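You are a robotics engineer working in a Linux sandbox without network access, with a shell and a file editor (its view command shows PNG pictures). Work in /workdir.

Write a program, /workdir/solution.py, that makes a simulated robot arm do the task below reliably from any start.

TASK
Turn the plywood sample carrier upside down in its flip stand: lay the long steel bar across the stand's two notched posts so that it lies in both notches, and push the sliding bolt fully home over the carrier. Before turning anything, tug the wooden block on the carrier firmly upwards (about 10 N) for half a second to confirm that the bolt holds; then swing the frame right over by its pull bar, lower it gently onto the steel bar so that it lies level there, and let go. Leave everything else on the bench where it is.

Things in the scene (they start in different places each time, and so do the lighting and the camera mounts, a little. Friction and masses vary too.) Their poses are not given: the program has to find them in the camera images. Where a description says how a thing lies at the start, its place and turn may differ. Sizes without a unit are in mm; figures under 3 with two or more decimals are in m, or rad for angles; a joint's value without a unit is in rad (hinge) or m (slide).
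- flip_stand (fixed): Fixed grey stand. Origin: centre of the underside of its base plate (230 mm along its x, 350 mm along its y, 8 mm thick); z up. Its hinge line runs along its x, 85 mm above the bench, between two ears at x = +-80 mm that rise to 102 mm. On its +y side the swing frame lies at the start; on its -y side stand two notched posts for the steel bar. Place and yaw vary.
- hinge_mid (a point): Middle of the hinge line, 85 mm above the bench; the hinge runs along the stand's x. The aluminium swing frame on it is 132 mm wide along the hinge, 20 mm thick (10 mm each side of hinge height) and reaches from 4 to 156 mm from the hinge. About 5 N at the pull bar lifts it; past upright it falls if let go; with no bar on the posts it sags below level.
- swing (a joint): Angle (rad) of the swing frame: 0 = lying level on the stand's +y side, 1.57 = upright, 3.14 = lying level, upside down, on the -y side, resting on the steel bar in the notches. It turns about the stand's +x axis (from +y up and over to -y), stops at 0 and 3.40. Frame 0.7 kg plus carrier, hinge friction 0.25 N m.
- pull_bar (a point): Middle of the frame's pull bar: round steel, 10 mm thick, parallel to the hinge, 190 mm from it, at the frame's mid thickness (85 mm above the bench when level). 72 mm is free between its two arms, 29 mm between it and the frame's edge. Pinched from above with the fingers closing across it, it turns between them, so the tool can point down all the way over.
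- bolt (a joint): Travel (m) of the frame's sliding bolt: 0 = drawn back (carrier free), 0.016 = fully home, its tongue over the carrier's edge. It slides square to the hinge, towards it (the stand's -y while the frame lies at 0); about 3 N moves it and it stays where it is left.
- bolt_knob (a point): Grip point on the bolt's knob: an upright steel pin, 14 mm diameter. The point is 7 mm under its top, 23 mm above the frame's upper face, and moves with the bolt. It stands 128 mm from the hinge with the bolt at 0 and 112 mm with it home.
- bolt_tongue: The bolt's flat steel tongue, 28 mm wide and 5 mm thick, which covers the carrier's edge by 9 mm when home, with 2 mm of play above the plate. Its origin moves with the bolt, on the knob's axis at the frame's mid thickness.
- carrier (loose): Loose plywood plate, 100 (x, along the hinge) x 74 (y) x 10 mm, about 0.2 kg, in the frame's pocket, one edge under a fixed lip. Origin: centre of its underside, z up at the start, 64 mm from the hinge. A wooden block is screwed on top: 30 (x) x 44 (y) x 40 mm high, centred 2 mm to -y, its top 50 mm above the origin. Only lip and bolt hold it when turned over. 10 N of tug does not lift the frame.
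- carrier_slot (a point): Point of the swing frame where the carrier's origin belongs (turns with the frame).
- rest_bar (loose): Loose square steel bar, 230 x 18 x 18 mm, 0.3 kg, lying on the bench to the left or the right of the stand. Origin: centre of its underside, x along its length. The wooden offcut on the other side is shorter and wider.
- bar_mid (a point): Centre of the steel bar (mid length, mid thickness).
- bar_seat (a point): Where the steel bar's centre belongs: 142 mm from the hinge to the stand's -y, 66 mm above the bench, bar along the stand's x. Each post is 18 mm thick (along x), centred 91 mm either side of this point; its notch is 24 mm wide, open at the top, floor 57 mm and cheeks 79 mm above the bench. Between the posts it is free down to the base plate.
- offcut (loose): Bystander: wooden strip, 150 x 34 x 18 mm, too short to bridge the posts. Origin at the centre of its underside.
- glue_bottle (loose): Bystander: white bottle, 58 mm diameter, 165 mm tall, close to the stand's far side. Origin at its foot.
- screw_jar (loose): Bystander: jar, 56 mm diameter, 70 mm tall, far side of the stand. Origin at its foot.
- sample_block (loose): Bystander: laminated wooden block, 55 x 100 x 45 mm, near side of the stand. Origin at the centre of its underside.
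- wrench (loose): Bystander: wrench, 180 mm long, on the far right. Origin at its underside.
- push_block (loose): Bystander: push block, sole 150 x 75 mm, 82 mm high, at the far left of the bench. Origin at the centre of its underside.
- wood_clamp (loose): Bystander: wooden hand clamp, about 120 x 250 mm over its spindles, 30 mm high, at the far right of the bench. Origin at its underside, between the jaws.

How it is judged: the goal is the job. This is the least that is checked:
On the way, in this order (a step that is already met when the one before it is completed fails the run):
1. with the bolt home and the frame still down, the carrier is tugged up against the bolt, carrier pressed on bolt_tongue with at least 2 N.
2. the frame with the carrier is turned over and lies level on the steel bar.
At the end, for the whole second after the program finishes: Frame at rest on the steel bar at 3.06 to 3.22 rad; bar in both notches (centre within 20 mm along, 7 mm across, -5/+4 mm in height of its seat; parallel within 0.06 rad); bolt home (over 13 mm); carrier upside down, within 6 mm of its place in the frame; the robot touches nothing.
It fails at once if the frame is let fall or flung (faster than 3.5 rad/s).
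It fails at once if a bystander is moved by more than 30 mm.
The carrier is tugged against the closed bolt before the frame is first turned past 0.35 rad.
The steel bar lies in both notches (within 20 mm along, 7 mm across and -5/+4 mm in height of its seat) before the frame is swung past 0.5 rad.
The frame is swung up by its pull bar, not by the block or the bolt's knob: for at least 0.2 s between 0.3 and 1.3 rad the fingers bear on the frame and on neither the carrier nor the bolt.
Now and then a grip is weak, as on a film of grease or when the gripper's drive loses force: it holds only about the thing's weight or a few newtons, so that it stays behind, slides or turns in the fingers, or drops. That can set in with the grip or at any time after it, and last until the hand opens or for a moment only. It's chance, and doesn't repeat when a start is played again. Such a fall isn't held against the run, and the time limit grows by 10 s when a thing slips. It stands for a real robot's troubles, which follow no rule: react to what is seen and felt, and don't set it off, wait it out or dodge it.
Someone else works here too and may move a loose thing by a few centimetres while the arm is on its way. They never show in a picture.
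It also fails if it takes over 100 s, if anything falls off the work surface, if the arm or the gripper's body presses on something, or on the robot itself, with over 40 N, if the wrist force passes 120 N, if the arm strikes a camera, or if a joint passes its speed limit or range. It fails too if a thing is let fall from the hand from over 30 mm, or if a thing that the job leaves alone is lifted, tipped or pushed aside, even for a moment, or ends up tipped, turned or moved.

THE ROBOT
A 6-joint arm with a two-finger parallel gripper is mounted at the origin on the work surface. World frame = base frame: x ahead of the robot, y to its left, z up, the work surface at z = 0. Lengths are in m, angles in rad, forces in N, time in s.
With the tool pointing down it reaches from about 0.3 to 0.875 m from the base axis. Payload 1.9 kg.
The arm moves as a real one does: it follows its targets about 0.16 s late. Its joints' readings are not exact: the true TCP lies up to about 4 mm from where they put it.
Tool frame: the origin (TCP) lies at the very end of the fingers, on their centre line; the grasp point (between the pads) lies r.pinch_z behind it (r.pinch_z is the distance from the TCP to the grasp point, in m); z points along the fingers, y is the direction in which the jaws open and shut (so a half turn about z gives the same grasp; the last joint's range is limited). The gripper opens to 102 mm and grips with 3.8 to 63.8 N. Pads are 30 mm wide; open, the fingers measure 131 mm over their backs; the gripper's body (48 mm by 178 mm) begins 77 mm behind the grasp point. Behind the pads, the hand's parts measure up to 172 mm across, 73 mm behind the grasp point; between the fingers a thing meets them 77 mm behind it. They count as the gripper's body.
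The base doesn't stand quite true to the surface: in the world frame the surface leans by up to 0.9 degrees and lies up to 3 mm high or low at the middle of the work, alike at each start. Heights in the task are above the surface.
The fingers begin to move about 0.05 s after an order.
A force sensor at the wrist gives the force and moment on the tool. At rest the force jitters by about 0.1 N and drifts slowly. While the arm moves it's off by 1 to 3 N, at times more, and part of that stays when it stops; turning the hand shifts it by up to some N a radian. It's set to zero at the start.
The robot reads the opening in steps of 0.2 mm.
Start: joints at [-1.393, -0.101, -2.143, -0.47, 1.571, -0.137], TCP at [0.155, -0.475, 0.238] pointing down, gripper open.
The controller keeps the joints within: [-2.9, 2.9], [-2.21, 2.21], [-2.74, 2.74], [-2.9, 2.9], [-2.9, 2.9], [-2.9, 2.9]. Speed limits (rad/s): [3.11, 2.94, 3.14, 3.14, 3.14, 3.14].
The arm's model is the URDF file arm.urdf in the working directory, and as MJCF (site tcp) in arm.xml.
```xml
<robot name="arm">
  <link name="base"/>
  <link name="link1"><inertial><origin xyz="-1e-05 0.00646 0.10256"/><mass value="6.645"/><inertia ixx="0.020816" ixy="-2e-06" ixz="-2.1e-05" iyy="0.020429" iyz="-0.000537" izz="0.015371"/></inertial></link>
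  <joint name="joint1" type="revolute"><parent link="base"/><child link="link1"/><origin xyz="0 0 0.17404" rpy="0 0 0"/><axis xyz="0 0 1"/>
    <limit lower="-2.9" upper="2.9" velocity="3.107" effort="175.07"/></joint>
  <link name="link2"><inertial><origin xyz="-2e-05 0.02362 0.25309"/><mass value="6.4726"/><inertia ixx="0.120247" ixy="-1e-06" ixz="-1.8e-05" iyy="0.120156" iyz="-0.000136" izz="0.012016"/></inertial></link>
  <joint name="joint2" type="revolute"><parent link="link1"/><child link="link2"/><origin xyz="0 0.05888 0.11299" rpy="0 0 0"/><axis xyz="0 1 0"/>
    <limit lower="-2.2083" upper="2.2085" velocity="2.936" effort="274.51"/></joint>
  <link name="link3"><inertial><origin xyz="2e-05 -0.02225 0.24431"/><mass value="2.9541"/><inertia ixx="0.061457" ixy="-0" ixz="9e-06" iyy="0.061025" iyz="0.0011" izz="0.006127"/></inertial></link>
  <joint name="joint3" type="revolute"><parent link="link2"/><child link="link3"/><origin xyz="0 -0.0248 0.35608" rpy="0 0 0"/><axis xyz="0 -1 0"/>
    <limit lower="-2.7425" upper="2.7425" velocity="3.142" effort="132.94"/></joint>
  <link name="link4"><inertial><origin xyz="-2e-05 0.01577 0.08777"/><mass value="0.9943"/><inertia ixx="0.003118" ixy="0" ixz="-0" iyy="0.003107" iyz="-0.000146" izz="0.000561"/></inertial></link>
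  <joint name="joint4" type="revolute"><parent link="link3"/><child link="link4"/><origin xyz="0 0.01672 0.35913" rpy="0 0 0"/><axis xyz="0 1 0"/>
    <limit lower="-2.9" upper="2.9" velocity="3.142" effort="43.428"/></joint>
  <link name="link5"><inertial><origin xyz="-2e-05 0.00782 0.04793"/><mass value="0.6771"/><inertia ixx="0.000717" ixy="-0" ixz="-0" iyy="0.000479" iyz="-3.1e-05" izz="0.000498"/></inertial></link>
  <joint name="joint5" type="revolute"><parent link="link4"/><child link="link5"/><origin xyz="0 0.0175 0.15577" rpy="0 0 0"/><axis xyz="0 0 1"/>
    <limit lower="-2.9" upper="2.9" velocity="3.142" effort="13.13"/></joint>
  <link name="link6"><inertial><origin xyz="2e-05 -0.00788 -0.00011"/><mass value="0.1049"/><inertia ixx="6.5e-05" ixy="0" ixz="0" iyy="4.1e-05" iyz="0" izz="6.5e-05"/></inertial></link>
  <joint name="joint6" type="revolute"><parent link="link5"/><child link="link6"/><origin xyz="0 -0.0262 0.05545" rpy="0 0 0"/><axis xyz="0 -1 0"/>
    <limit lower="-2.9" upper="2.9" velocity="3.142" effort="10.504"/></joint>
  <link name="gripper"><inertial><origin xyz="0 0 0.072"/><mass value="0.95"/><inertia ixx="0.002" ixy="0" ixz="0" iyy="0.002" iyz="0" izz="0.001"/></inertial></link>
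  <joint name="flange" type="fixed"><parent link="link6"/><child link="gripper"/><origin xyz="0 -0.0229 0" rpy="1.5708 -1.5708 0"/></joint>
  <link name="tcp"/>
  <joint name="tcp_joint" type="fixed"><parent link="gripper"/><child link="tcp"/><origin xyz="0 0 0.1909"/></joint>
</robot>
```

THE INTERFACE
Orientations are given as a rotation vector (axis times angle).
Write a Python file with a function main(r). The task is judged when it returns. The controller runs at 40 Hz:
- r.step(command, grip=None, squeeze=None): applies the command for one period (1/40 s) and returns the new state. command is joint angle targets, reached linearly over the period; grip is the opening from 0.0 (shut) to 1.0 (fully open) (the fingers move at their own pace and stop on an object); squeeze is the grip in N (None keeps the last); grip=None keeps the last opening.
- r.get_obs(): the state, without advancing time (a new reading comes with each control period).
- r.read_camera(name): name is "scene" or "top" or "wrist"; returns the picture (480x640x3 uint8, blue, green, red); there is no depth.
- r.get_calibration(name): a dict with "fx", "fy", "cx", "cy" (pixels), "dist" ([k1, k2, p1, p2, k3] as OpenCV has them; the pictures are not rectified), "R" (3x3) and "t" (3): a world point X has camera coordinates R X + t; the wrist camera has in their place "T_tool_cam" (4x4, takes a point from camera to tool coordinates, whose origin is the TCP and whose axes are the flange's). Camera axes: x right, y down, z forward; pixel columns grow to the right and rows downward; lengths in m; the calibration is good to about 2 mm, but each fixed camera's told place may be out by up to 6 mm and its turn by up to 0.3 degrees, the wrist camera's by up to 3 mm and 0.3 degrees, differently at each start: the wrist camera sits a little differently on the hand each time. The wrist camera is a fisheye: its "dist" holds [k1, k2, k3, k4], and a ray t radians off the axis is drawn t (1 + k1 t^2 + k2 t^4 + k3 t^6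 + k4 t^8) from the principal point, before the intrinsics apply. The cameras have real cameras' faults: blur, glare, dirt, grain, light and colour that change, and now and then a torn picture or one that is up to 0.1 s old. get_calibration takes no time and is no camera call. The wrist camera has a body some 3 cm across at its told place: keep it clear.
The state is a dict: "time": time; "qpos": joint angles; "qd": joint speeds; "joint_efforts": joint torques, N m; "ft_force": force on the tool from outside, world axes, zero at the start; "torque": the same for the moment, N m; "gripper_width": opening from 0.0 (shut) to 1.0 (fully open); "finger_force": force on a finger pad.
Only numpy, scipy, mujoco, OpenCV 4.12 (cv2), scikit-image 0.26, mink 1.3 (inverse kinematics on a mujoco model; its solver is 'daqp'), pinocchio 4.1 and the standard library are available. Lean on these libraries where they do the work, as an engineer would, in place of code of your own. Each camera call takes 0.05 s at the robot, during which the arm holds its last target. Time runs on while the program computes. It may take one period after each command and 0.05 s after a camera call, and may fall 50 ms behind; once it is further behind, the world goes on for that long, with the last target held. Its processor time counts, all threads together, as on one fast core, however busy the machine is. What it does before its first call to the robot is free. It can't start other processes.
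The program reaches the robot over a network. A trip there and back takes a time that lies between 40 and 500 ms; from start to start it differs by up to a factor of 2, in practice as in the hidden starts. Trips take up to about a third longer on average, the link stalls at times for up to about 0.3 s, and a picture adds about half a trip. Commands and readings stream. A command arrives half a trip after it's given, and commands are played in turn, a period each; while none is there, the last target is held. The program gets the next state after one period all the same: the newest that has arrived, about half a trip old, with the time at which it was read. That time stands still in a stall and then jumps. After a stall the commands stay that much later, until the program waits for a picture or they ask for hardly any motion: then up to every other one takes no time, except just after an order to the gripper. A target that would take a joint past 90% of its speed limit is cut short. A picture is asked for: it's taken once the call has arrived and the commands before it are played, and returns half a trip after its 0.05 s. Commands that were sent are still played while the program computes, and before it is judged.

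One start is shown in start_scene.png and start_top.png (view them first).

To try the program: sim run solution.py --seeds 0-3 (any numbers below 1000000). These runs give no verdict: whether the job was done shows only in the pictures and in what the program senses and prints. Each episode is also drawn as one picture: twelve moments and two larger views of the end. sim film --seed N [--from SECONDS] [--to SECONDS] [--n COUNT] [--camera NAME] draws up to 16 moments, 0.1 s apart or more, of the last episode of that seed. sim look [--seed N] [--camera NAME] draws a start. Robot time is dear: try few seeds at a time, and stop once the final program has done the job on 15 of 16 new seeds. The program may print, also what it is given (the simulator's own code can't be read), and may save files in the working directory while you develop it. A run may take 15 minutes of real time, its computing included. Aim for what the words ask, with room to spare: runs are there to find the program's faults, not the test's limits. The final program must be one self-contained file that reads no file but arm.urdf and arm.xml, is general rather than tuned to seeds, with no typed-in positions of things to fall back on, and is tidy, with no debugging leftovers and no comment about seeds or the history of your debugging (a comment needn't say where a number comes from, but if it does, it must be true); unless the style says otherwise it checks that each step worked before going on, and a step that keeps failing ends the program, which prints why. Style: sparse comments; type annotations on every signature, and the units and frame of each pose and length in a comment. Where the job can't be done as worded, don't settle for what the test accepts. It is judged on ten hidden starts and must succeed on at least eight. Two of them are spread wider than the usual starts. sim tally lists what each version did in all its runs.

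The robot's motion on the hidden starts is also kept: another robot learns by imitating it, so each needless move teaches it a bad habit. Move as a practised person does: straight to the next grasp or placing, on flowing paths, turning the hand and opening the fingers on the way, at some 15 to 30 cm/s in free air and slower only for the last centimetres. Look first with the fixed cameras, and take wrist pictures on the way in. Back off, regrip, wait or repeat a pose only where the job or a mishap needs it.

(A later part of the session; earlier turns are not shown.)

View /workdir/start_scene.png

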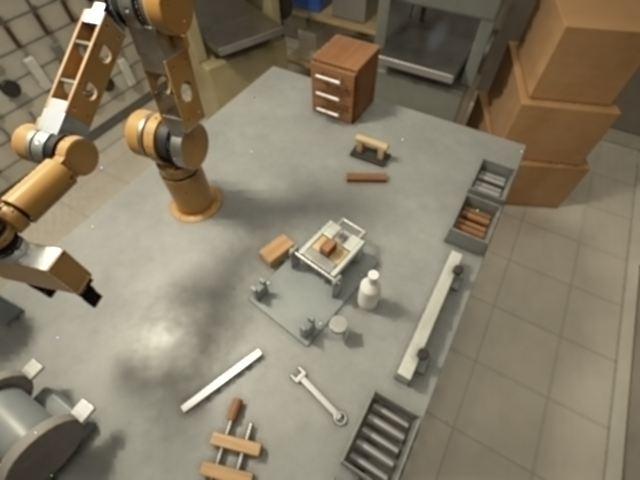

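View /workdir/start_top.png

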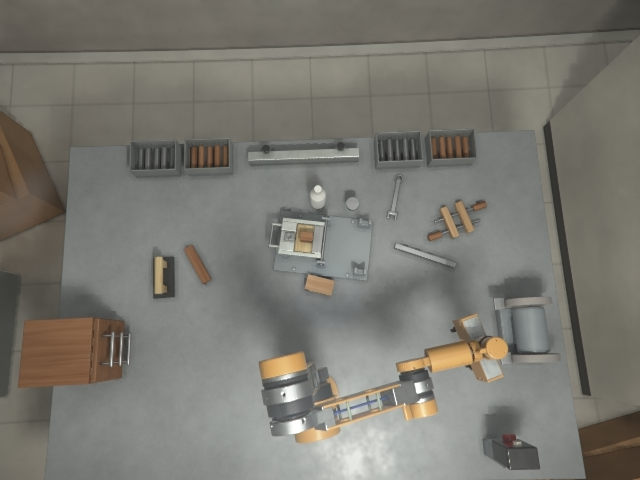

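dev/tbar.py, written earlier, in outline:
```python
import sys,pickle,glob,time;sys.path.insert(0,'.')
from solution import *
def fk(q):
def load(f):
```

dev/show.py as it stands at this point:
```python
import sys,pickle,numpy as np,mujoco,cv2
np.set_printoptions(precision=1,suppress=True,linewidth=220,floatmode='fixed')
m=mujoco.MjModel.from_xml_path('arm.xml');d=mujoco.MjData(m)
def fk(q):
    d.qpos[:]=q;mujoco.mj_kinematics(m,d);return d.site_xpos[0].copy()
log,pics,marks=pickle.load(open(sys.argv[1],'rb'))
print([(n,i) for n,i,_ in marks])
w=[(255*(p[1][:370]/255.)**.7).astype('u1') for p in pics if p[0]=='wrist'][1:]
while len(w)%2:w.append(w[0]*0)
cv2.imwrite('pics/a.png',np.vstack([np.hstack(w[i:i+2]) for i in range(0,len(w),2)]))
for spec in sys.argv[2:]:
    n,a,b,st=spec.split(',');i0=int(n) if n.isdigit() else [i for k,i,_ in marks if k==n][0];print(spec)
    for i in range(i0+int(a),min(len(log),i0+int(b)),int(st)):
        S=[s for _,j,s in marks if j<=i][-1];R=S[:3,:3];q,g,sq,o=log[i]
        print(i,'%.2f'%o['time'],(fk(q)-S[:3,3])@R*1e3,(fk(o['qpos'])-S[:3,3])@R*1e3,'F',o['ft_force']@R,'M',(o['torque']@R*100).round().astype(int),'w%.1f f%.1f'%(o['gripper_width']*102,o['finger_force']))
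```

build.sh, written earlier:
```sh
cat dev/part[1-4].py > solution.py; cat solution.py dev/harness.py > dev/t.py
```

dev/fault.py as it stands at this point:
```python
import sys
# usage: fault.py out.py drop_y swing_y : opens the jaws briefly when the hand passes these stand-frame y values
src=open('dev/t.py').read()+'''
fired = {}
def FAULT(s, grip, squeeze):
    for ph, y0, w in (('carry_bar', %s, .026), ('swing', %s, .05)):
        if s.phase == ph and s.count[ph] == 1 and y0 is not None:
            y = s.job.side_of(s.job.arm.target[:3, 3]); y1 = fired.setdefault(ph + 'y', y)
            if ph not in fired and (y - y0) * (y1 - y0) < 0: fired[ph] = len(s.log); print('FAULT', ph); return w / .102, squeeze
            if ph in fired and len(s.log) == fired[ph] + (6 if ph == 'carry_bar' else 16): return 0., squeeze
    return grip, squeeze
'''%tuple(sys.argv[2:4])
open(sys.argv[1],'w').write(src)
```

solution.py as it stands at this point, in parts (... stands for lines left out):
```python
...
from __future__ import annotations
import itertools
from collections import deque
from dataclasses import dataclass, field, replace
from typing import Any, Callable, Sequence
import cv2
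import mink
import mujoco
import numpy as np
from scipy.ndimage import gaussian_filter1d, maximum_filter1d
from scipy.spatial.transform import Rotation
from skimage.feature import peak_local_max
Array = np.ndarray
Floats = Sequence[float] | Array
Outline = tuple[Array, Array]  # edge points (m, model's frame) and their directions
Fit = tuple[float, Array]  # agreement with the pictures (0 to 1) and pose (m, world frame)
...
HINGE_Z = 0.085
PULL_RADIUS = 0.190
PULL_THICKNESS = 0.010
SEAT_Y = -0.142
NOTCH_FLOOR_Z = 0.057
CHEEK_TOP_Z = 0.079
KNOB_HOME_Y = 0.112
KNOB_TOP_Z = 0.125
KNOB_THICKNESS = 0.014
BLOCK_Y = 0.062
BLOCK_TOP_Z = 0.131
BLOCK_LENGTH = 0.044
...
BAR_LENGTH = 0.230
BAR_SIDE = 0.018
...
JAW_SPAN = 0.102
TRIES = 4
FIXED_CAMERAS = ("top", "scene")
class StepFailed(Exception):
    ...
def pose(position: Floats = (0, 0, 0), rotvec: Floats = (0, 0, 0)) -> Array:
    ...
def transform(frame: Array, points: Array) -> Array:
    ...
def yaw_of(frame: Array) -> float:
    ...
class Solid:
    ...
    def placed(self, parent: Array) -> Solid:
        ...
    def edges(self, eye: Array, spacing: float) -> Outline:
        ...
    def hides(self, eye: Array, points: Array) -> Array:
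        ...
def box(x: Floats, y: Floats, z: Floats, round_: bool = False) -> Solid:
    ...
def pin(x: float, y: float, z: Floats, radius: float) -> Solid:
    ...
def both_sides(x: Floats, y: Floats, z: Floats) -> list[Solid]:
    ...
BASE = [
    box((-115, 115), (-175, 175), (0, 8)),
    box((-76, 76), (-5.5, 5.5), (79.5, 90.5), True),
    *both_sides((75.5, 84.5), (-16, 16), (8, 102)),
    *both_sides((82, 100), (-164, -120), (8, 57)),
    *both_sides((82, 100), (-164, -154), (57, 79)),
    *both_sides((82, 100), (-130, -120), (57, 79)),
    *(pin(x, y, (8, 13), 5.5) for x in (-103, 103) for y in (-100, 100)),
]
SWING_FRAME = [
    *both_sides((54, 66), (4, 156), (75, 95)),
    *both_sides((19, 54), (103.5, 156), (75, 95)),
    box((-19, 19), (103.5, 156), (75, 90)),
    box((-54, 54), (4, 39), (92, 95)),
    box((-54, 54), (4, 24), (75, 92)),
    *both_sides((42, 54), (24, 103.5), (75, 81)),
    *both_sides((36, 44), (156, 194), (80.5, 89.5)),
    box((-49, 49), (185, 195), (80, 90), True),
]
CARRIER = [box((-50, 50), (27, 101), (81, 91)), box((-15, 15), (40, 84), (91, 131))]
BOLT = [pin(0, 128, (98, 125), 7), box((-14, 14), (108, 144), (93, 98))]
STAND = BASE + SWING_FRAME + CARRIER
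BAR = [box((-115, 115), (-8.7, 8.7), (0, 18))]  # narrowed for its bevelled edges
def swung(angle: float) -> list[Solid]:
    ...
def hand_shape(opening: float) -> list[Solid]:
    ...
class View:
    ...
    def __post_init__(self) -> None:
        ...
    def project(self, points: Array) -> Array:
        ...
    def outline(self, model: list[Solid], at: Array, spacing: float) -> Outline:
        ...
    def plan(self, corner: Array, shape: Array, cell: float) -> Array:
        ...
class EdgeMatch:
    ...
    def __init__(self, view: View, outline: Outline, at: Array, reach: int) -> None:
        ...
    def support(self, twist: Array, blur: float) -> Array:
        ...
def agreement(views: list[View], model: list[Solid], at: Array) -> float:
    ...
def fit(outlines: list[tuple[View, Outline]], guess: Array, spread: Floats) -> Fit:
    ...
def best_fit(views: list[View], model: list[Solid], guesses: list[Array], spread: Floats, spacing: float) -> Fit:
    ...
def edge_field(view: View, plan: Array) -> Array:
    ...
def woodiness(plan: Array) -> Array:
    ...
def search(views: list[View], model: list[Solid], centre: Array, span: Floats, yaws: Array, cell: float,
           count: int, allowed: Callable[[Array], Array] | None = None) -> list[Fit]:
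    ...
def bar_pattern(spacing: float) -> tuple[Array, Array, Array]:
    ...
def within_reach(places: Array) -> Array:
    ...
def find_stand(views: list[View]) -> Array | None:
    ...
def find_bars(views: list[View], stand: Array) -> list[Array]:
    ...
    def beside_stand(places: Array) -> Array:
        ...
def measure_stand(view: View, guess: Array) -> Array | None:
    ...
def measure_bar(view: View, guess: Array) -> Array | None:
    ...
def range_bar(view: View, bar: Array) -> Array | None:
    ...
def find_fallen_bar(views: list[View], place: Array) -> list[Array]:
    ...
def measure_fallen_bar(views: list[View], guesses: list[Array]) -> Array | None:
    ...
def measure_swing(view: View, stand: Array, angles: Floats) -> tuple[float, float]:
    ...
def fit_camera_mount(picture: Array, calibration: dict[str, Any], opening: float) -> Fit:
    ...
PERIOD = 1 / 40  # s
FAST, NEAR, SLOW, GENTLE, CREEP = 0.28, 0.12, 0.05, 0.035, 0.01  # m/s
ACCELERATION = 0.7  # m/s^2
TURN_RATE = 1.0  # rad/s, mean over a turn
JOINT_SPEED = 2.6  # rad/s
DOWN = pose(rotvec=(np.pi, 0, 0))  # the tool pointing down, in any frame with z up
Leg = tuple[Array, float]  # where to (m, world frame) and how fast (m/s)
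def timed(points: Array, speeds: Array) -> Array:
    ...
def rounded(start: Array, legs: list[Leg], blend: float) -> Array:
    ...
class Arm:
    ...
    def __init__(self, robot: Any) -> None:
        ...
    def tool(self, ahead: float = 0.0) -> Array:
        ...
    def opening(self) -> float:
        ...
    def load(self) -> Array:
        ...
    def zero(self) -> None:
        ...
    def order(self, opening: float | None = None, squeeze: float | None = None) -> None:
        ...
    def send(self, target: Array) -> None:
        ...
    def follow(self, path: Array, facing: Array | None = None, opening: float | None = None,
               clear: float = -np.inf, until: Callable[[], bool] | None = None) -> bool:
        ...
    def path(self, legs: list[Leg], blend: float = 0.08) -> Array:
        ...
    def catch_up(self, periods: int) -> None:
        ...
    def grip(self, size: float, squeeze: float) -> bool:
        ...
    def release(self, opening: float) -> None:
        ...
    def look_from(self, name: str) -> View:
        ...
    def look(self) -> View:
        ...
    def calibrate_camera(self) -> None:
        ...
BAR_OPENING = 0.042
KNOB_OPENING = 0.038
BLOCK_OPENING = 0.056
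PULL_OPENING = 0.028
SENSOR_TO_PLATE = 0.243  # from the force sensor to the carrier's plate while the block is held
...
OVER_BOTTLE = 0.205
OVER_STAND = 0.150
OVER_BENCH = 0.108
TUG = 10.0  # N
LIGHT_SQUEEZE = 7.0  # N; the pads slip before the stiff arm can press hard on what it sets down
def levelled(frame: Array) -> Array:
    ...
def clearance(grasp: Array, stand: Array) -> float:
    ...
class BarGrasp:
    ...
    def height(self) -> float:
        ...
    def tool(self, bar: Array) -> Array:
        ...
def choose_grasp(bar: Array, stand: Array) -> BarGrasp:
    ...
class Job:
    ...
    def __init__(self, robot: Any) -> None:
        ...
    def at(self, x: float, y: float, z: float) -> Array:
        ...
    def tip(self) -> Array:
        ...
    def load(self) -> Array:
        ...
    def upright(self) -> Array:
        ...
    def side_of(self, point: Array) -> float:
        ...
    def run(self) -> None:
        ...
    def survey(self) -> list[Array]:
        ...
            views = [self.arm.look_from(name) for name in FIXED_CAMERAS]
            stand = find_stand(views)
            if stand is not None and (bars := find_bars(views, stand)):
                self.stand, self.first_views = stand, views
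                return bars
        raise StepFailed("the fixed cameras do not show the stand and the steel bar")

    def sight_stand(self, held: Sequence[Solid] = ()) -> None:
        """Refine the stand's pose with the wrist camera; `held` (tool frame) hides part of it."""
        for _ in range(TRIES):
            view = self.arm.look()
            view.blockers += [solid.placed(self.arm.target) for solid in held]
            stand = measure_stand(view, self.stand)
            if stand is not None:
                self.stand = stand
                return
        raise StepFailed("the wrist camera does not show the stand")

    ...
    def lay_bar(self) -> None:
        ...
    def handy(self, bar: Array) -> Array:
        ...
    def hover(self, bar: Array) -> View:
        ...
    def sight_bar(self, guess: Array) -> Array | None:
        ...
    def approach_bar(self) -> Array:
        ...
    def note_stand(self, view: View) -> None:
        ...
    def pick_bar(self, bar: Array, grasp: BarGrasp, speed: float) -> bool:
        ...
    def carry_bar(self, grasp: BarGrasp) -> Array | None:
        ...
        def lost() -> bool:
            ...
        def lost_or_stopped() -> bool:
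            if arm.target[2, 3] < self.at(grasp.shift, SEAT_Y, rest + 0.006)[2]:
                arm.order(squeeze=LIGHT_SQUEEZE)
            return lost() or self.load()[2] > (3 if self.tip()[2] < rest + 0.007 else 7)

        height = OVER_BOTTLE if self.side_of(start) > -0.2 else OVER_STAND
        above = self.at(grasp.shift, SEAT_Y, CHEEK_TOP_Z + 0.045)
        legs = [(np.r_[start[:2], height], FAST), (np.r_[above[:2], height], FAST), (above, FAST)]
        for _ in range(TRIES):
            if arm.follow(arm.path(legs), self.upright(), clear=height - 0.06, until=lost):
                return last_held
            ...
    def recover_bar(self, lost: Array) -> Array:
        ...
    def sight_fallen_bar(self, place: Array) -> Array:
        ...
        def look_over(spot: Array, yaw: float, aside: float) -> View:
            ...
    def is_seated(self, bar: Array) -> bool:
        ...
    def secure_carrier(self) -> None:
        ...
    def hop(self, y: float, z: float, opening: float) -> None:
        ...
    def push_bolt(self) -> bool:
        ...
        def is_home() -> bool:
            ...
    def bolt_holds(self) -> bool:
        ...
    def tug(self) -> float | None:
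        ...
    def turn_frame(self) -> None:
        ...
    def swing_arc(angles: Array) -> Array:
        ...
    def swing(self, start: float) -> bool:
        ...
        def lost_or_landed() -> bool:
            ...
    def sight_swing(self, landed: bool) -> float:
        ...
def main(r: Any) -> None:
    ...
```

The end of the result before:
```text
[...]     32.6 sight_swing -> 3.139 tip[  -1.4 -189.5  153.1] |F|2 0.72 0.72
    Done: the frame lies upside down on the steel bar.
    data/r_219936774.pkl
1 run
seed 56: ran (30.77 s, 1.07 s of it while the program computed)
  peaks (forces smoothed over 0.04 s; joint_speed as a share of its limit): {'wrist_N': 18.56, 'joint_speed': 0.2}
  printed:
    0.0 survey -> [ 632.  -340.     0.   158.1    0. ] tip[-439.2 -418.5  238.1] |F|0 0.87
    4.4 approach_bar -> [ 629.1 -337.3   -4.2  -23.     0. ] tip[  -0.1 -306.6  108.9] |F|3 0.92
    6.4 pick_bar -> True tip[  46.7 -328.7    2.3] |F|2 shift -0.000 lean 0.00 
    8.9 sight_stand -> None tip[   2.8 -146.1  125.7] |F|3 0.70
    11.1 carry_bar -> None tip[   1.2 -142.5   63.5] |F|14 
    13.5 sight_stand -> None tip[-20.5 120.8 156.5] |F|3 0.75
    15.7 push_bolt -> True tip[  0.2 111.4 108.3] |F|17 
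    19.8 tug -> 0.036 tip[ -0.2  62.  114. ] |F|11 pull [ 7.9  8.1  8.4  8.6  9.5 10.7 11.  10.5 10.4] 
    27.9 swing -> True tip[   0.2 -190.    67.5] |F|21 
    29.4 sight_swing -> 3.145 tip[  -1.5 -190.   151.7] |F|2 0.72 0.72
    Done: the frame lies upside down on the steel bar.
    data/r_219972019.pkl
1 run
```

```bash
cd /workdir; cat > dev/tcontact.py <<'E'
import sys;sys.path.insert(0,'dev')
from tbar import *
for f in sorted(glob.glob('data/r_*'))[-6:]:
    log,pics,marks=pickle.load(open(f,'rb'));M={}
    for n,i,s in marks:M.setdefault(n,[]).append((i,s))
    F=np.array([l[3]['ft_force'] for l in log]);ff=np.array([l[3]['finger_force'] for l in log]);w=np.array([l[3]['gripper_width']*102 for l in log])
    g=1;cmd=[]
    for l in log:g=g if l[1] is None else l[1];cmd.append(g*102)
    free=(abs(w-np.array(cmd))<.5)&(w>20)
    i0=M['sight_stand'][0][0]+10;S=M['sight_stand'][1][1]
    P=np.array([transform(np.linalg.inv(S),fk(l[3]['qpos'])[:3,3]) for l in log[i0:i0+70]]);k=np.flatnonzero((P[:,2]<87)&(P[:,2]>68))
    print(f,'pad force while open %.1f'%ff[free].max(),'notch entry: dy',P[k[0],1]*1e3+142 if len(k) else None) if 0 else None
    k=np.flatnonzero((P[:,2]<.087)&(P[:,2]>.068))
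    print(f,'pad force while open %.1f'%ff[free].max(),'entry dy %.1f'%(P[k[0],1]*1e3+142),'dF',abs(F[i0+k]-F[i0]).max(0))
E
python3 dev/tcontact.py; python3 dev/show.py data/r_219896208.pkl tug,10,100,6; sed -i 's/^TRIES = 4/TRIES = 5/' solution.py; sh dev/build.sh; python3 dev/fault.py dev/f1.py 0.115 None; python3 dev/fault.py dev/f2.py 0 0.01; sed -i "s/(y - y0) \* (y1 - y0) < 0:/((y - y0) * (y1 - y0) < 0 if ph == 'swing' else len(s.log) > s.n0 + 12):/" dev/f2.py; sim run dev/f1.py --seeds 14; sim run dev/f2.py --seeds 9
```

```text
data/r_219845532.pkl pad force while open 0.0 entry dy 0.1 dF [0.8  0.65 0.42]
data/r_219847712.pkl pad force while open 0.0 entry dy -0.0 dF [0.49 0.3  0.55]
data/r_219883472.pkl pad force while open 0.0 entry dy 0.1 dF [1.45 1.69 5.33]
data/r_219896208.pkl pad force while open 0.0 entry dy -0.1 dF [0.44 0.55 0.59]
data/r_219936774.pkl pad force while open 0.0 entry dy -0.3 dF [0.49 0.76 0.77]
data/r_219972019.pkl pad force while open 0.0 entry dy -0.0 dF [0.89 0.53 0.5 ]
[('approach_bar', 0), ('survey', 0), ('pick_bar', 93), ('carry_bar', 168), ('sight_stand', 249), ('sight_stand', 421), ('push_bolt', 430), ('tug', 589), ('tug', 731), ('tug', 853), ('swing', 1063), ('sight_swing', 1304)]
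tug,10,100,6
599 17.22 [ -0.0  62.0 113.9] [  0.1  61.8 112.1] F [-0.7 -0.1 -1.8] M [0 0 0] w43.9 f25.0
605 17.37 [ -0.0  62.0 114.2] [  0.1  61.9 112.2] F [-0.7 -0.1 -2.1] M [-2 -3  1] w43.9 f25.0
611 17.51 [ -0.0  62.0 114.2] [  0.2  62.5 113.3] F [-0.8 -0.1 -2.1] M [ 1 -1  1] w43.9 f25.0
617 17.68 [ -0.0  62.0 114.2] [ -0.5  62.2 113.7] F [ 0.3  0.7 -7.4] M [ -3 -19  -4] w43.9 f25.0
623 17.81 [ -0.0  62.0 114.1] [ -0.6  62.1 113.7] F [ 0.3  1.0 -7.4] M [  4 -18  -3] w43.9 f25.0
629 17.98 [ -0.0  62.0 114.0] [ -0.6  62.1 113.7] F [ 0.1  1.5 -7.8] M [ 16 -15  -1] w43.9 f25.0
635 18.12 [ -0.0  62.0 114.5] [ -0.4  62.0 113.9] F [-0.7 -0.2 -2.6] M [-1  2  1] w43.9 f24.3
641 18.27 [ -0.0  62.0 114.7] [ -0.2  61.9 114.0] F [-0.9 -0.2 -2.5] M [-4  2  0] w43.9 f24.2
647 18.42 [ -0.1  62.0 115.3] [  0.2  62.0 114.8] F [-0.6 -0.3 -2.4] M [-3  2 -1] w43.9 f24.2
653 18.57 [ -0.1  62.0 116.0] [  0.3  62.0 115.2] F [-0.7 -0.2 -2.4] M [-3 -3  0] w43.9 f24.2
659 18.73 [ -0.1  62.0 116.3] [  0.1  62.0 115.7] F [-0.7  0.0 -2.4] M [ 0 -3 -1] w43.9 f24.2
665 18.88 [ -0.1  62.0 116.9] [  0.1  62.0 116.2] F [-0.6  0.0 -2.5] M [-1 -3  1] w43.9 f24.2
671 19.02 [ -0.1  62.0 117.2] [ -0.0  61.9 116.5] F [-0.5 -0.0 -2.4] M [-1 -3  0] w43.9 f24.2
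677 19.17 [ -0.1  62.0 117.7] [ -0.0  61.9 117.0] F [-0.8 -0.1 -2.5] M [0 0 1] w43.9 f24.2
683 19.32 [ -0.1  62.0 118.0] [ -0.1  61.9 117.3] F [-0.7  0.2 -2.4] M [ 0 -1  1] w43.9 f24.2
seed 14: ran (44.8 s, 1.56 s of it while the program computed)
  peaks (forces smoothed over 0.04 s; joint_speed as a share of its limit): {'wrist_N': 23.7, 'joint_speed': 0.22}
  printed:
    0.0 survey -> [520.  436.    0.   65.3   0. ] tip[-477.7 -414.9  238.1] |F|0 0.87
    7.8 approach_bar -> [508.4 445.9  -7.   66.5   0. ] tip[ 53.9 345.4 108.2] |F|3 0.70 0.63
    9.7 pick_bar -> False tip[ 92.5 389.8   4.5] |F|24 shift -0.000 lean 0.00 
    The steel bar is not in the hand: looking for it.
    11.1 recover_bar -> [518.1 438.4  -2.7  66.3   0. ] tip[ 58.8 346.8 107. ] |F|2 0.81
    14.4 pick_bar -> True tip[100.4 380.4   3.3] |F|1 shift -0.000 lean 0.00 
    15.0 carry_bar -> [517.4 437.9  15.1  66.3  -0.2] tip[ 99.7 380.2  18.9] |F|4 
    The steel bar is not in the hand: looking for it.
    16.3 recover_bar -> [518.2 438.6  -1.8  66.4   0. ] tip[ 65.5 337.  107.4] |F|3 0.93
    19.6 pick_bar -> True tip[100.5 380.6   4.2] |F|2 shift -0.000 lean 0.00 
    23.7 sight_stand -> None tip[  -9.5 -141.9  124.2] |F|5 0.66
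    25.5 carry_bar -> None tip[   0.7 -142.2   64.6] |F|5 
    27.9 sight_stand -> None tip[-19.4 122.  157.3] |F|4 0.71
    30.1 push_bolt -> True tip[  0.4 111.6 108.3] |F|20 
    34.2 tug -> 0.033 tip[ -0.2  62.  114.2] |F|11 pull [ 7.8  8.1  8.2  8.6  9.8 10.8 11.  10.2 10.2] 
    42.0 swing -> True tip[   0.2 -190.    68.6] |F|24 
    43.4 sight_swing -> 3.137 tip[  -1.5 -189.5  152.7] |F|1 0.73 0.73
    Done: the frame lies upside down on the steel bar.
    data/r_220109525.pkl
seed 14 drawn, picture: /workdir/pics/film_21_14.png
1 run
seed 9: ran (34.88 s, 1.09 s of it while the program computed)
  peaks (forces smoothed over 0.04 s; joint_speed as a share of its limit): {'wrist_N': 22.8, 'joint_speed': 0.46}; upsets: ['rest_bar was moved 22 mm at 3.4 s']
  printed:
    0.0 survey -> [ 476.  -416.     0.    61.9    0. ] tip[-449.5 -429.5  238.1] |F|0 0.86
    4.7 approach_bar -> [ 448.4 -419.8   -4.2   63.6    0. ] tip[-158.2 -477.8  108.3] |F|4 0.83
    6.6 pick_bar -> True tip[-150.3 -433.5    2.4] |F|3 shift -0.000 lean 0.00 
    FAULT carry_bar
    7.3 carry_bar -> [ 448.5 -420.1   45.9   63.6    0. ] tip[-150.6 -433.8   52.1] |F|4 
    The steel bar is not in the hand: looking for it.
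    8.5 recover_bar -> [ 447.7 -419.2   -4.1   63.6    0. ] tip[-184.3 -477.   107.9] |F|2 0.90
    11.8 pick_bar -> True tip[-151.3 -432.8    1.9] |F|2 shift -0.000 lean 0.00 
    14.6 sight_stand -> None tip[   6.2 -152.   125. ] |F|4 0.65
    16.2 carry_bar -> None tip[   1.8 -142.5   69.5] |F|18 
    18.4 sight_stand -> None tip[-22.2 125.7 154.3] |F|3 0.73
    20.5 push_bolt -> True tip[  0.3 111.5 108.4] |F|19 
    24.4 tug -> 0.031 tip[ -0.2  62.  113.7] |F|10 pull [7.5 7.9 8.1 8.7 9.7 9.4 9.6 9.7 9.7] 
    FAULT swing
    32.2 swing -> True tip[   0.5 -190.    68.3] |F|24 
    33.5 sight_swing -> 3.163 tip[  -1.4 -190.   151. ] |F|2 0.73 0.73
    Done: the frame lies upside down on the steel bar.
    data/r_220149171.pkl
seed 9 drawn, picture: /workdir/pics/film_22_9.png
1 run
```

```bash
cd /workdir; cat > dev/t14.py <<'E'
import sys;sys.path.insert(0,'dev')
from tbar import *
out=[]
V=load('data/r_220109525.pkl')[0][:4]
for v in V:
    g=pose((*transform(v.tool,np.array([.055,0,0]))[:2],0),(0,0,yaw_of(v.tool)))
    found=search([v],BAR,g,(.08,.08),np.linspace(-.54,.54,37),.0025,3)
    b0=measure_bar(v,g);b=range_bar(v,b0);print([(round(s,2),a[:2,3]*1e3) for s,a in found],b0[:3,3]*1e3,None if b is None else b[:3,3]*1e3)
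    out.append(draw(v,BAR,b0,260,20,130,350,3))
cv2.imwrite('pics/a.png',np.hstack(out))
V,log,pics,marks=load('data/r_220149171.pkl')
for n,i,s in marks:print(n,i,s[:3,3]*1e3,np.degrees(s[2,:2]))
S=[s for n,i,s in marks if n=='sight_stand'][1]
cv2.imwrite('pics/b.png',np.hstack([draw(V[2],STAND,S,0,50,420,300,2.3),draw(V[3],STAND,marks[-1][2],200,50,420,300,2.3)]))
E
python3 dev/t14.py
```

View /workdir/pics/a.png

View /workdir/pics/b.png

```text
[(0.65, array([507.47, 444.26])), (0.58, array([534.97, 431.76])), (0.37, array([492.47, 451.76]))] [503.88 443.26   0.  ] None
[(0.68, array([506.38, 443.38])), (0.58, array([533.88, 430.88])), (0.4, array([491.38, 453.38]))] [506.41 442.66   0.  ] [508.44 445.98  -7.  ]
[(0.66, array([505.59, 446.05])), (0.6, array([533.09, 433.55])), (0.6, array([518.09, 438.55]))] [517.9  438.42  -0.  ] [518.16 438.46  -2.74]
[(0.65, array([504.64, 443.11])), (0.59, array([519.64, 438.11])), (0.59, array([532.14, 430.61]))] [518.26 438.85  -0.  ] [518.26 438.69  -1.83]
approach_bar 0 [0. 0. 0.] [0. 0.]
survey 0 [0. 0. 0.] [0. 0.]
pick_bar 125 [510.  35.   0.] [0. 0.]
carry_bar 199 [510.  35.   0.] [0. 0.]
recover_bar 227 [510.  35.   0.] [0. 0.]
pick_bar 267 [510.  35.   0.] [0. 0.]
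carry_bar 392 [510.  35.   0.] [0. 0.]
sight_stand 489 [510.  35.   0.] [0. 0.]
sight_stand 635 [503.35  42.71  -1.73] [-1.05 -0.31]
push_bolt 644 [506.11  39.09  -1.7 ] [-0.98  0.01]
tug 797 [506.11  39.09  -1.7 ] [-0.98  0.01]
swing 995 [506.11  39.09  -1.7 ] [-0.98  0.01]
sight_swing 1232 [506.11  39.09  -1.7 ] [-0.98  0.01]
```

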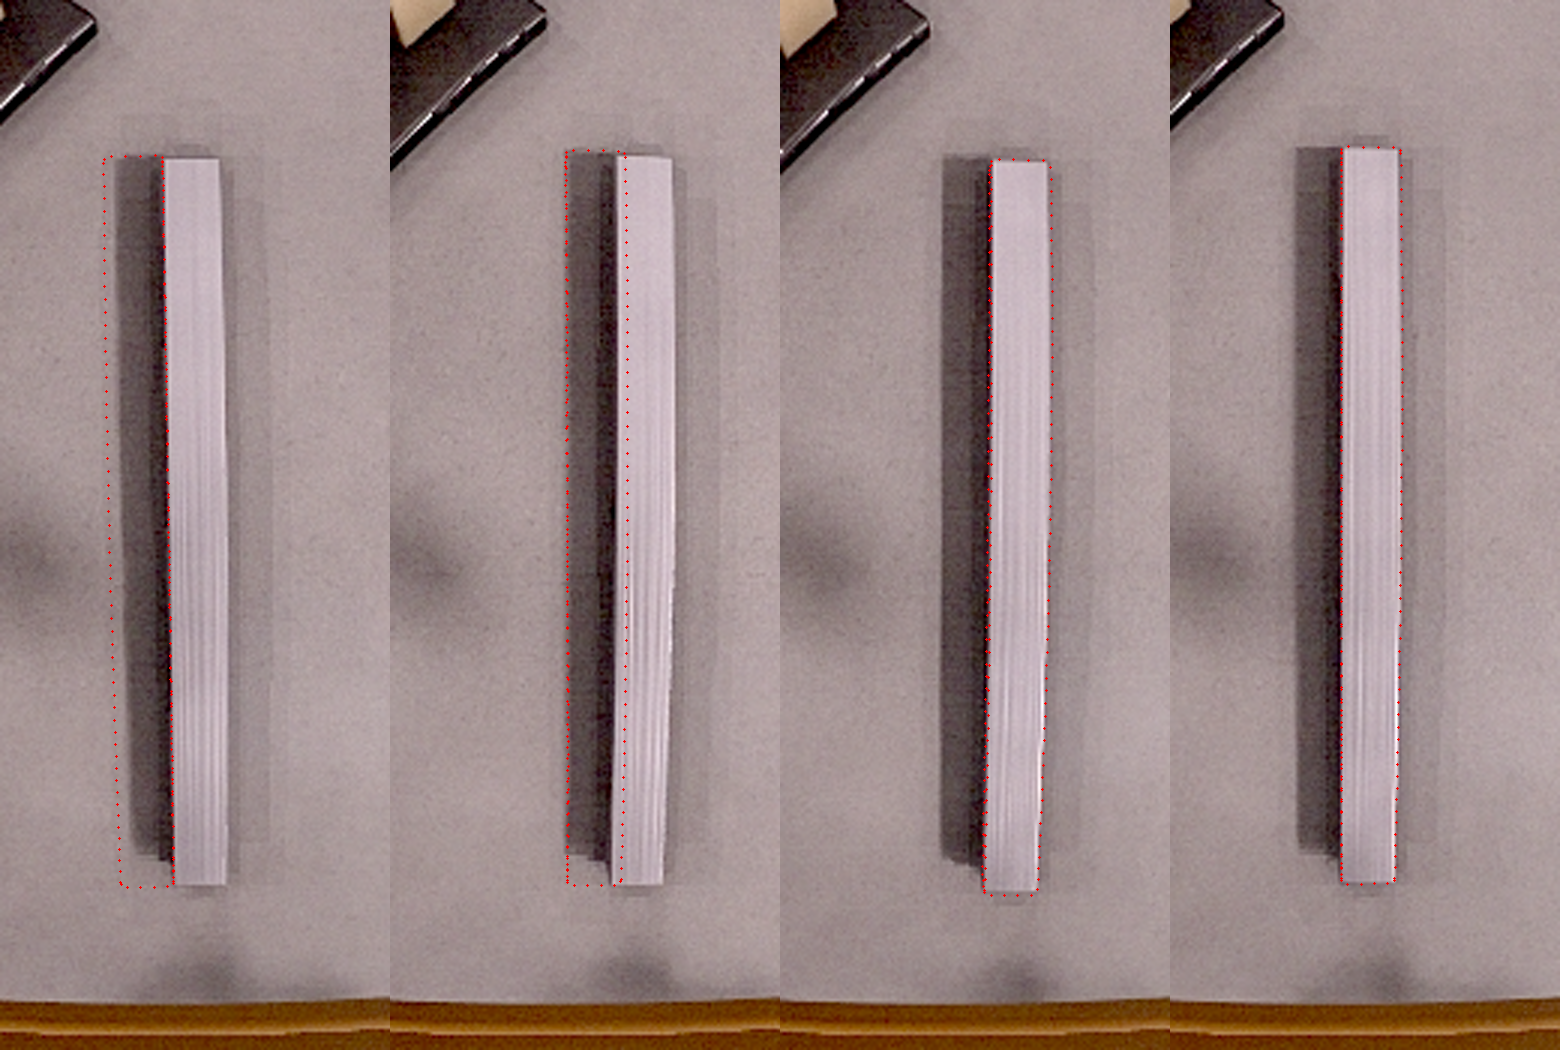

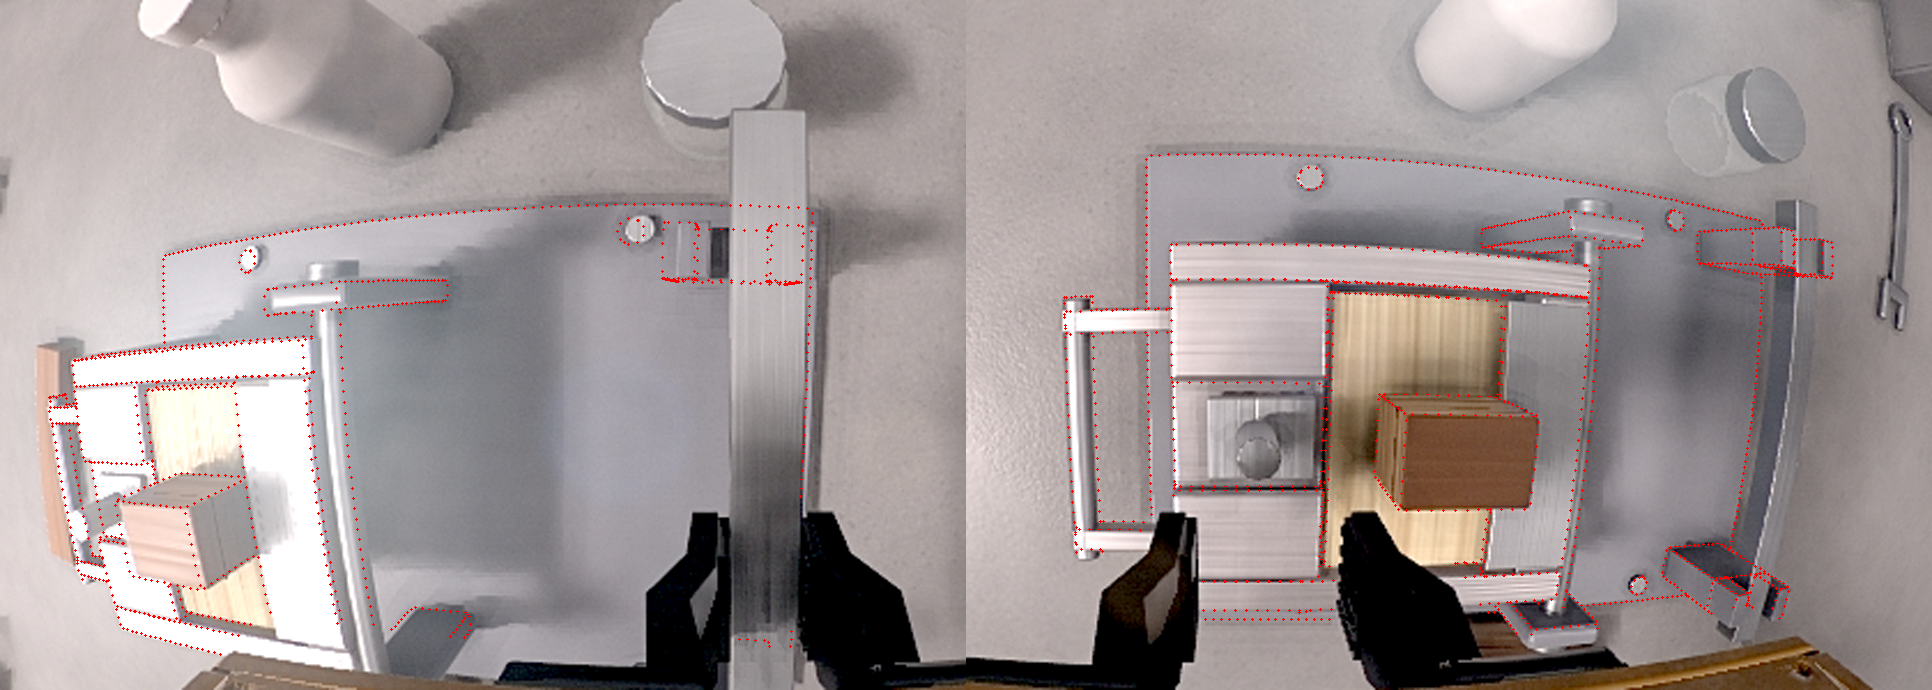

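```bash
cd /workdir; cat > dev/bench.py <<'E'
import sys;sys.path.insert(0,'dev')
from tbar import *
import solution
cv2.setNumThreads(1)
sp=(0.01, 0.01, 0.01, 0.02, 0.02, 0.05)
for f in sorted(glob.glob('data/r_*'))[2:]:
    V,log,pics,marks=load(f);ss=[(i,s) for n,i,s in marks if n=='sight_stand']
    if len(ss)<2 or '219399933' in f:continue
    v=[v for v in V if v.i>ss[0][0]][0];v.blockers.append(box((-170,170),(-11,11),(-15,8)).placed(v.tool));R=marks[-1][2]
    def err(r):
        D=np.linalg.inv(R)@r[1];p=transform(D,np.array([0,-.142,.07]))*1e3-(0,-142,70);return '%.2f y%5.1f z%5.1f a%5.1f |'%(r[0],p[1],p[2],yaw_of(D)*100)
    st=search([v],STAND,ss[0][1],(.03,.03),np.linspace(-.075,.075,7),.003,2)
    a=best_fit([v],STAND,[x for _,x in st],sp,.005)
    o=v.outline(STAND,a[1],.005)
    b=max((fit([(v,o)],a[1]@pose((0,y,z)),sp) for y,z in((0,0),(-.004,0),(.004,0),(-.004,.004),(.004,-.004))),key=lambda r:r[0])
    o=v.outline(STAND,a[1],.003);k=o[0][:,1]<.02;on=(o[0][k],o[1][k])
    c=max((fit([(v,on)],b[1]@pose((0,y,0)),(.005,.005,.002,.003,.003,.005)) for y in(0,-.003,.003)),key=lambda r:r[0])
    k=(o[0][:,1]<-.08)&(o[0][:,2]>.0085);on=(o[0][k],o[1][k])
    d=max((fit([(v,on)],b[1]@pose((0,y,0)),(.005,.005,1e-5,1e-5,1e-5,1e-5)) for y in(0,-.003,.003)),key=lambda r:r[0])
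    print(f[7:16],err(a),err(b),err(c),err(d))
E
python3 dev/bench.py
cat > dev/bench2.py <<'E'
import sys;sys.path.insert(0,'dev')
from tbar import *
for f in sorted(glob.glob('data/r_*')):
  for v in load(f)[0][:4]:
    if v.tool[2,3]>.118 or v.blockers[1].half[1]==0 or np.linalg.norm(v.blockers[1].frame[:3,3]-v.blockers[3].frame[:3,3])<.04:continue
    g=pose((*transform(v.tool,np.array([.055,0,0]))[:2],0),(0,0,yaw_of(v.tool)));t=time.process_time()
    found=search([v],BAR,g,(.08,.08),np.linspace(-.54,.54,37),.0025,3);sp=(0.02, 0.02, 1e-5, 1e-5, 1e-5, 0.1)
    b=best_fit([v],BAR,[a for _,a in found],sp,.003)[1]
    R=[best_fit([v],BAR,[b@pose((0,y,0))],sp,.003) for y in np.linspace(-.024,.024,13)];R.sort(key=lambda r:-r[0])
    off=lambda T:(np.linalg.inv(R[0][1])@T)[1,3]*1e3
    print(f[7:16],'%.2f'%R[0][0],[(round(s,2),round(off(T))) for s,T in R if abs(off(T))>4][:2],'first',round(off(b)),'t%.2f'%(time.process_time()-t))
E
python3 dev/bench2.py
```

```text
218500986 0.67 y -1.0 z -0.2 a  0.1 | 0.68 y -1.4 z -1.5 a  0.2 | 0.70 y -1.7 z -2.4 a  0.2 | 0.76 y -1.3 z -1.5 a  0.2 |
218574849 0.65 y -0.5 z -0.7 a -0.1 | 0.65 y -0.4 z -0.9 a -0.0 | 0.65 y -0.8 z -1.5 a  0.2 | 0.67 y -1.0 z -0.9 a -0.0 |
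218984299 0.72 y  0.2 z  1.6 a -0.0 | 0.72 y  0.1 z  1.9 a -0.1 | 0.71 y -0.6 z  3.3 a -0.0 | 0.79 y -0.4 z  1.9 a -0.1 |
218985454 0.72 y -0.3 z  0.9 a  0.2 | 0.73 y -0.4 z  0.9 a  0.2 | 0.68 y -0.9 z  1.7 a  0.3 | 0.77 y -0.7 z  0.9 a  0.2 |
219024937 0.70 y  0.3 z  0.0 a -0.1 | 0.71 y -0.5 z -3.6 a  0.0 | 0.70 y -0.9 z -4.3 a  0.4 | 0.81 y -0.5 z -3.7 a  0.0 |
219283507 0.70 y  0.3 z -0.6 a  0.0 | 0.71 y  0.3 z -0.8 a  0.1 | 0.67 y  0.1 z  0.2 a -0.1 | 0.81 y -0.3 z -0.8 a  0.1 |
219463587 0.68 y  0.7 z  1.1 a -0.1 | 0.70 y  1.0 z  1.5 a -0.1 | 0.63 y  0.1 z  3.0 a  0.1 | 0.75 y -0.3 z  1.5 a -0.1 |
219845532 0.64 y  1.5 z  5.1 a  0.3 | 0.66 y  1.4 z  5.4 a  0.3 | 0.61 y  1.2 z  7.4 a -0.1 | 0.81 y  0.9 z  5.4 a  0.3 |
219847712 0.69 y  0.2 z  1.7 a -0.1 | 0.69 y  0.2 z  0.4 a  0.0 | 0.63 y -0.2 z  3.8 a -0.1 | 0.67 y  0.0 z  0.4 a  0.0 |
219883472 0.73 y  0.8 z -0.9 a -0.1 | 0.73 y  0.8 z -0.7 a -0.0 | 0.69 y  0.4 z -0.0 a  0.0 | 0.83 y  0.2 z -0.7 a -0.0 |
219896208 0.67 y  1.0 z  1.7 a  0.4 | 0.69 y  0.1 z -1.0 a  0.5 | 0.62 y -0.2 z -4.1 a  0.5 | 0.66 y -0.1 z -1.0 a  0.5 |
219936774 0.58 y  0.1 z  2.2 a  0.0 | 0.59 y -0.1 z  1.2 a  0.0 | 0.53 y -0.3 z  1.2 a  0.1 | 0.59 y -0.3 z  1.2 a  0.0 |
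219972019 0.70 y  0.4 z  0.4 a  0.1 | 0.70 y  0.2 z  0.2 a  0.1 | 0.65 y -0.1 z  0.5 a  0.3 | 0.74 y -0.2 z  0.2 a  0.1 |
220109525 0.67 y -0.4 z  2.3 a -0.4 | 0.67 y -0.3 z  2.9 a -0.4 | 0.63 y -0.6 z  4.6 a -0.3 | 0.72 y -0.9 z  2.9 a -0.4 |
220149171 0.68 y  1.0 z  0.2 a  0.1 | 0.68 y  0.8 z -0.9 a  0.2 | 0.64 y -0.4 z -4.0 a  0.8 | 0.77 y  0.2 z -0.9 a  0.2 |
217471526 0.95 [(0.79, 17), (0.79, 17)] first 0 t0.17
217474430 0.97 [(0.68, 17), (0.65, -18)] first 0 t0.16
218456042 0.59 [(0.58, 8), (0.57, 8)] first 8 t0.18
218456042 0.56 [(0.52, 7), (0.52, 7)] first 7 t0.19
218500986 0.94 [(0.74, 18), (0.7, 12)] first 0 t0.15
218574849 0.87 [(0.54, -18), (0.52, 18)] first 0 t0.16
218984299 0.84 [(0.68, -17), (0.68, -17)] first 0 t0.16
218985454 0.72 [(0.71, 8), (0.71, 8)] first 8 t0.17
219024937 0.91 [(0.68, 17), (0.62, 5)] first 0 t0.17
219233547 0.97 [(0.68, 17), (0.58, 13)] first 0 t0.17
219283507 0.94 [(0.68, -17), (0.68, -17)] first 0 t0.17
219399933 0.95 [(0.69, 17), (0.59, 13)] first 0 t0.16
219463587 0.95 [(0.75, -17), (0.75, -17)] first 0 t0.20
219845532 0.80 [(0.71, 17), (0.7, 17)] first 0 t0.17
219847712 0.85 [(0.66, 17), (0.58, -18)] first 0 t0.19
219883472 0.78 [(0.58, -14), (0.57, -14)] first 0 t0.18
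219896208 0.86 [(0.71, 17), (0.7, 17)] first 0 t0.16
219936774 0.96 [(0.72, 18), (0.72, 18)] first 0 t0.21
219972019 0.92 [(0.72, 17), (0.72, 17)] first 0 t0.17
220109525 0.94 [(0.7, 17), (0.7, 17)] first 17 t0.19
220109525 0.75 [(0.63, 5), (0.63, 14)] first 14 t0.17
220109525 0.81 [(0.67, 14), (0.55, 5)] first 0 t0.17
220109525 0.93 [(0.71, 17), (0.71, 17)] first 0 t0.16
220149171 0.83 [(0.7, -17), (0.59, -12)] first 0 t0.16
220149171 0.89 [(0.7, 17), (0.69, 17)] first 0 t0.17
```

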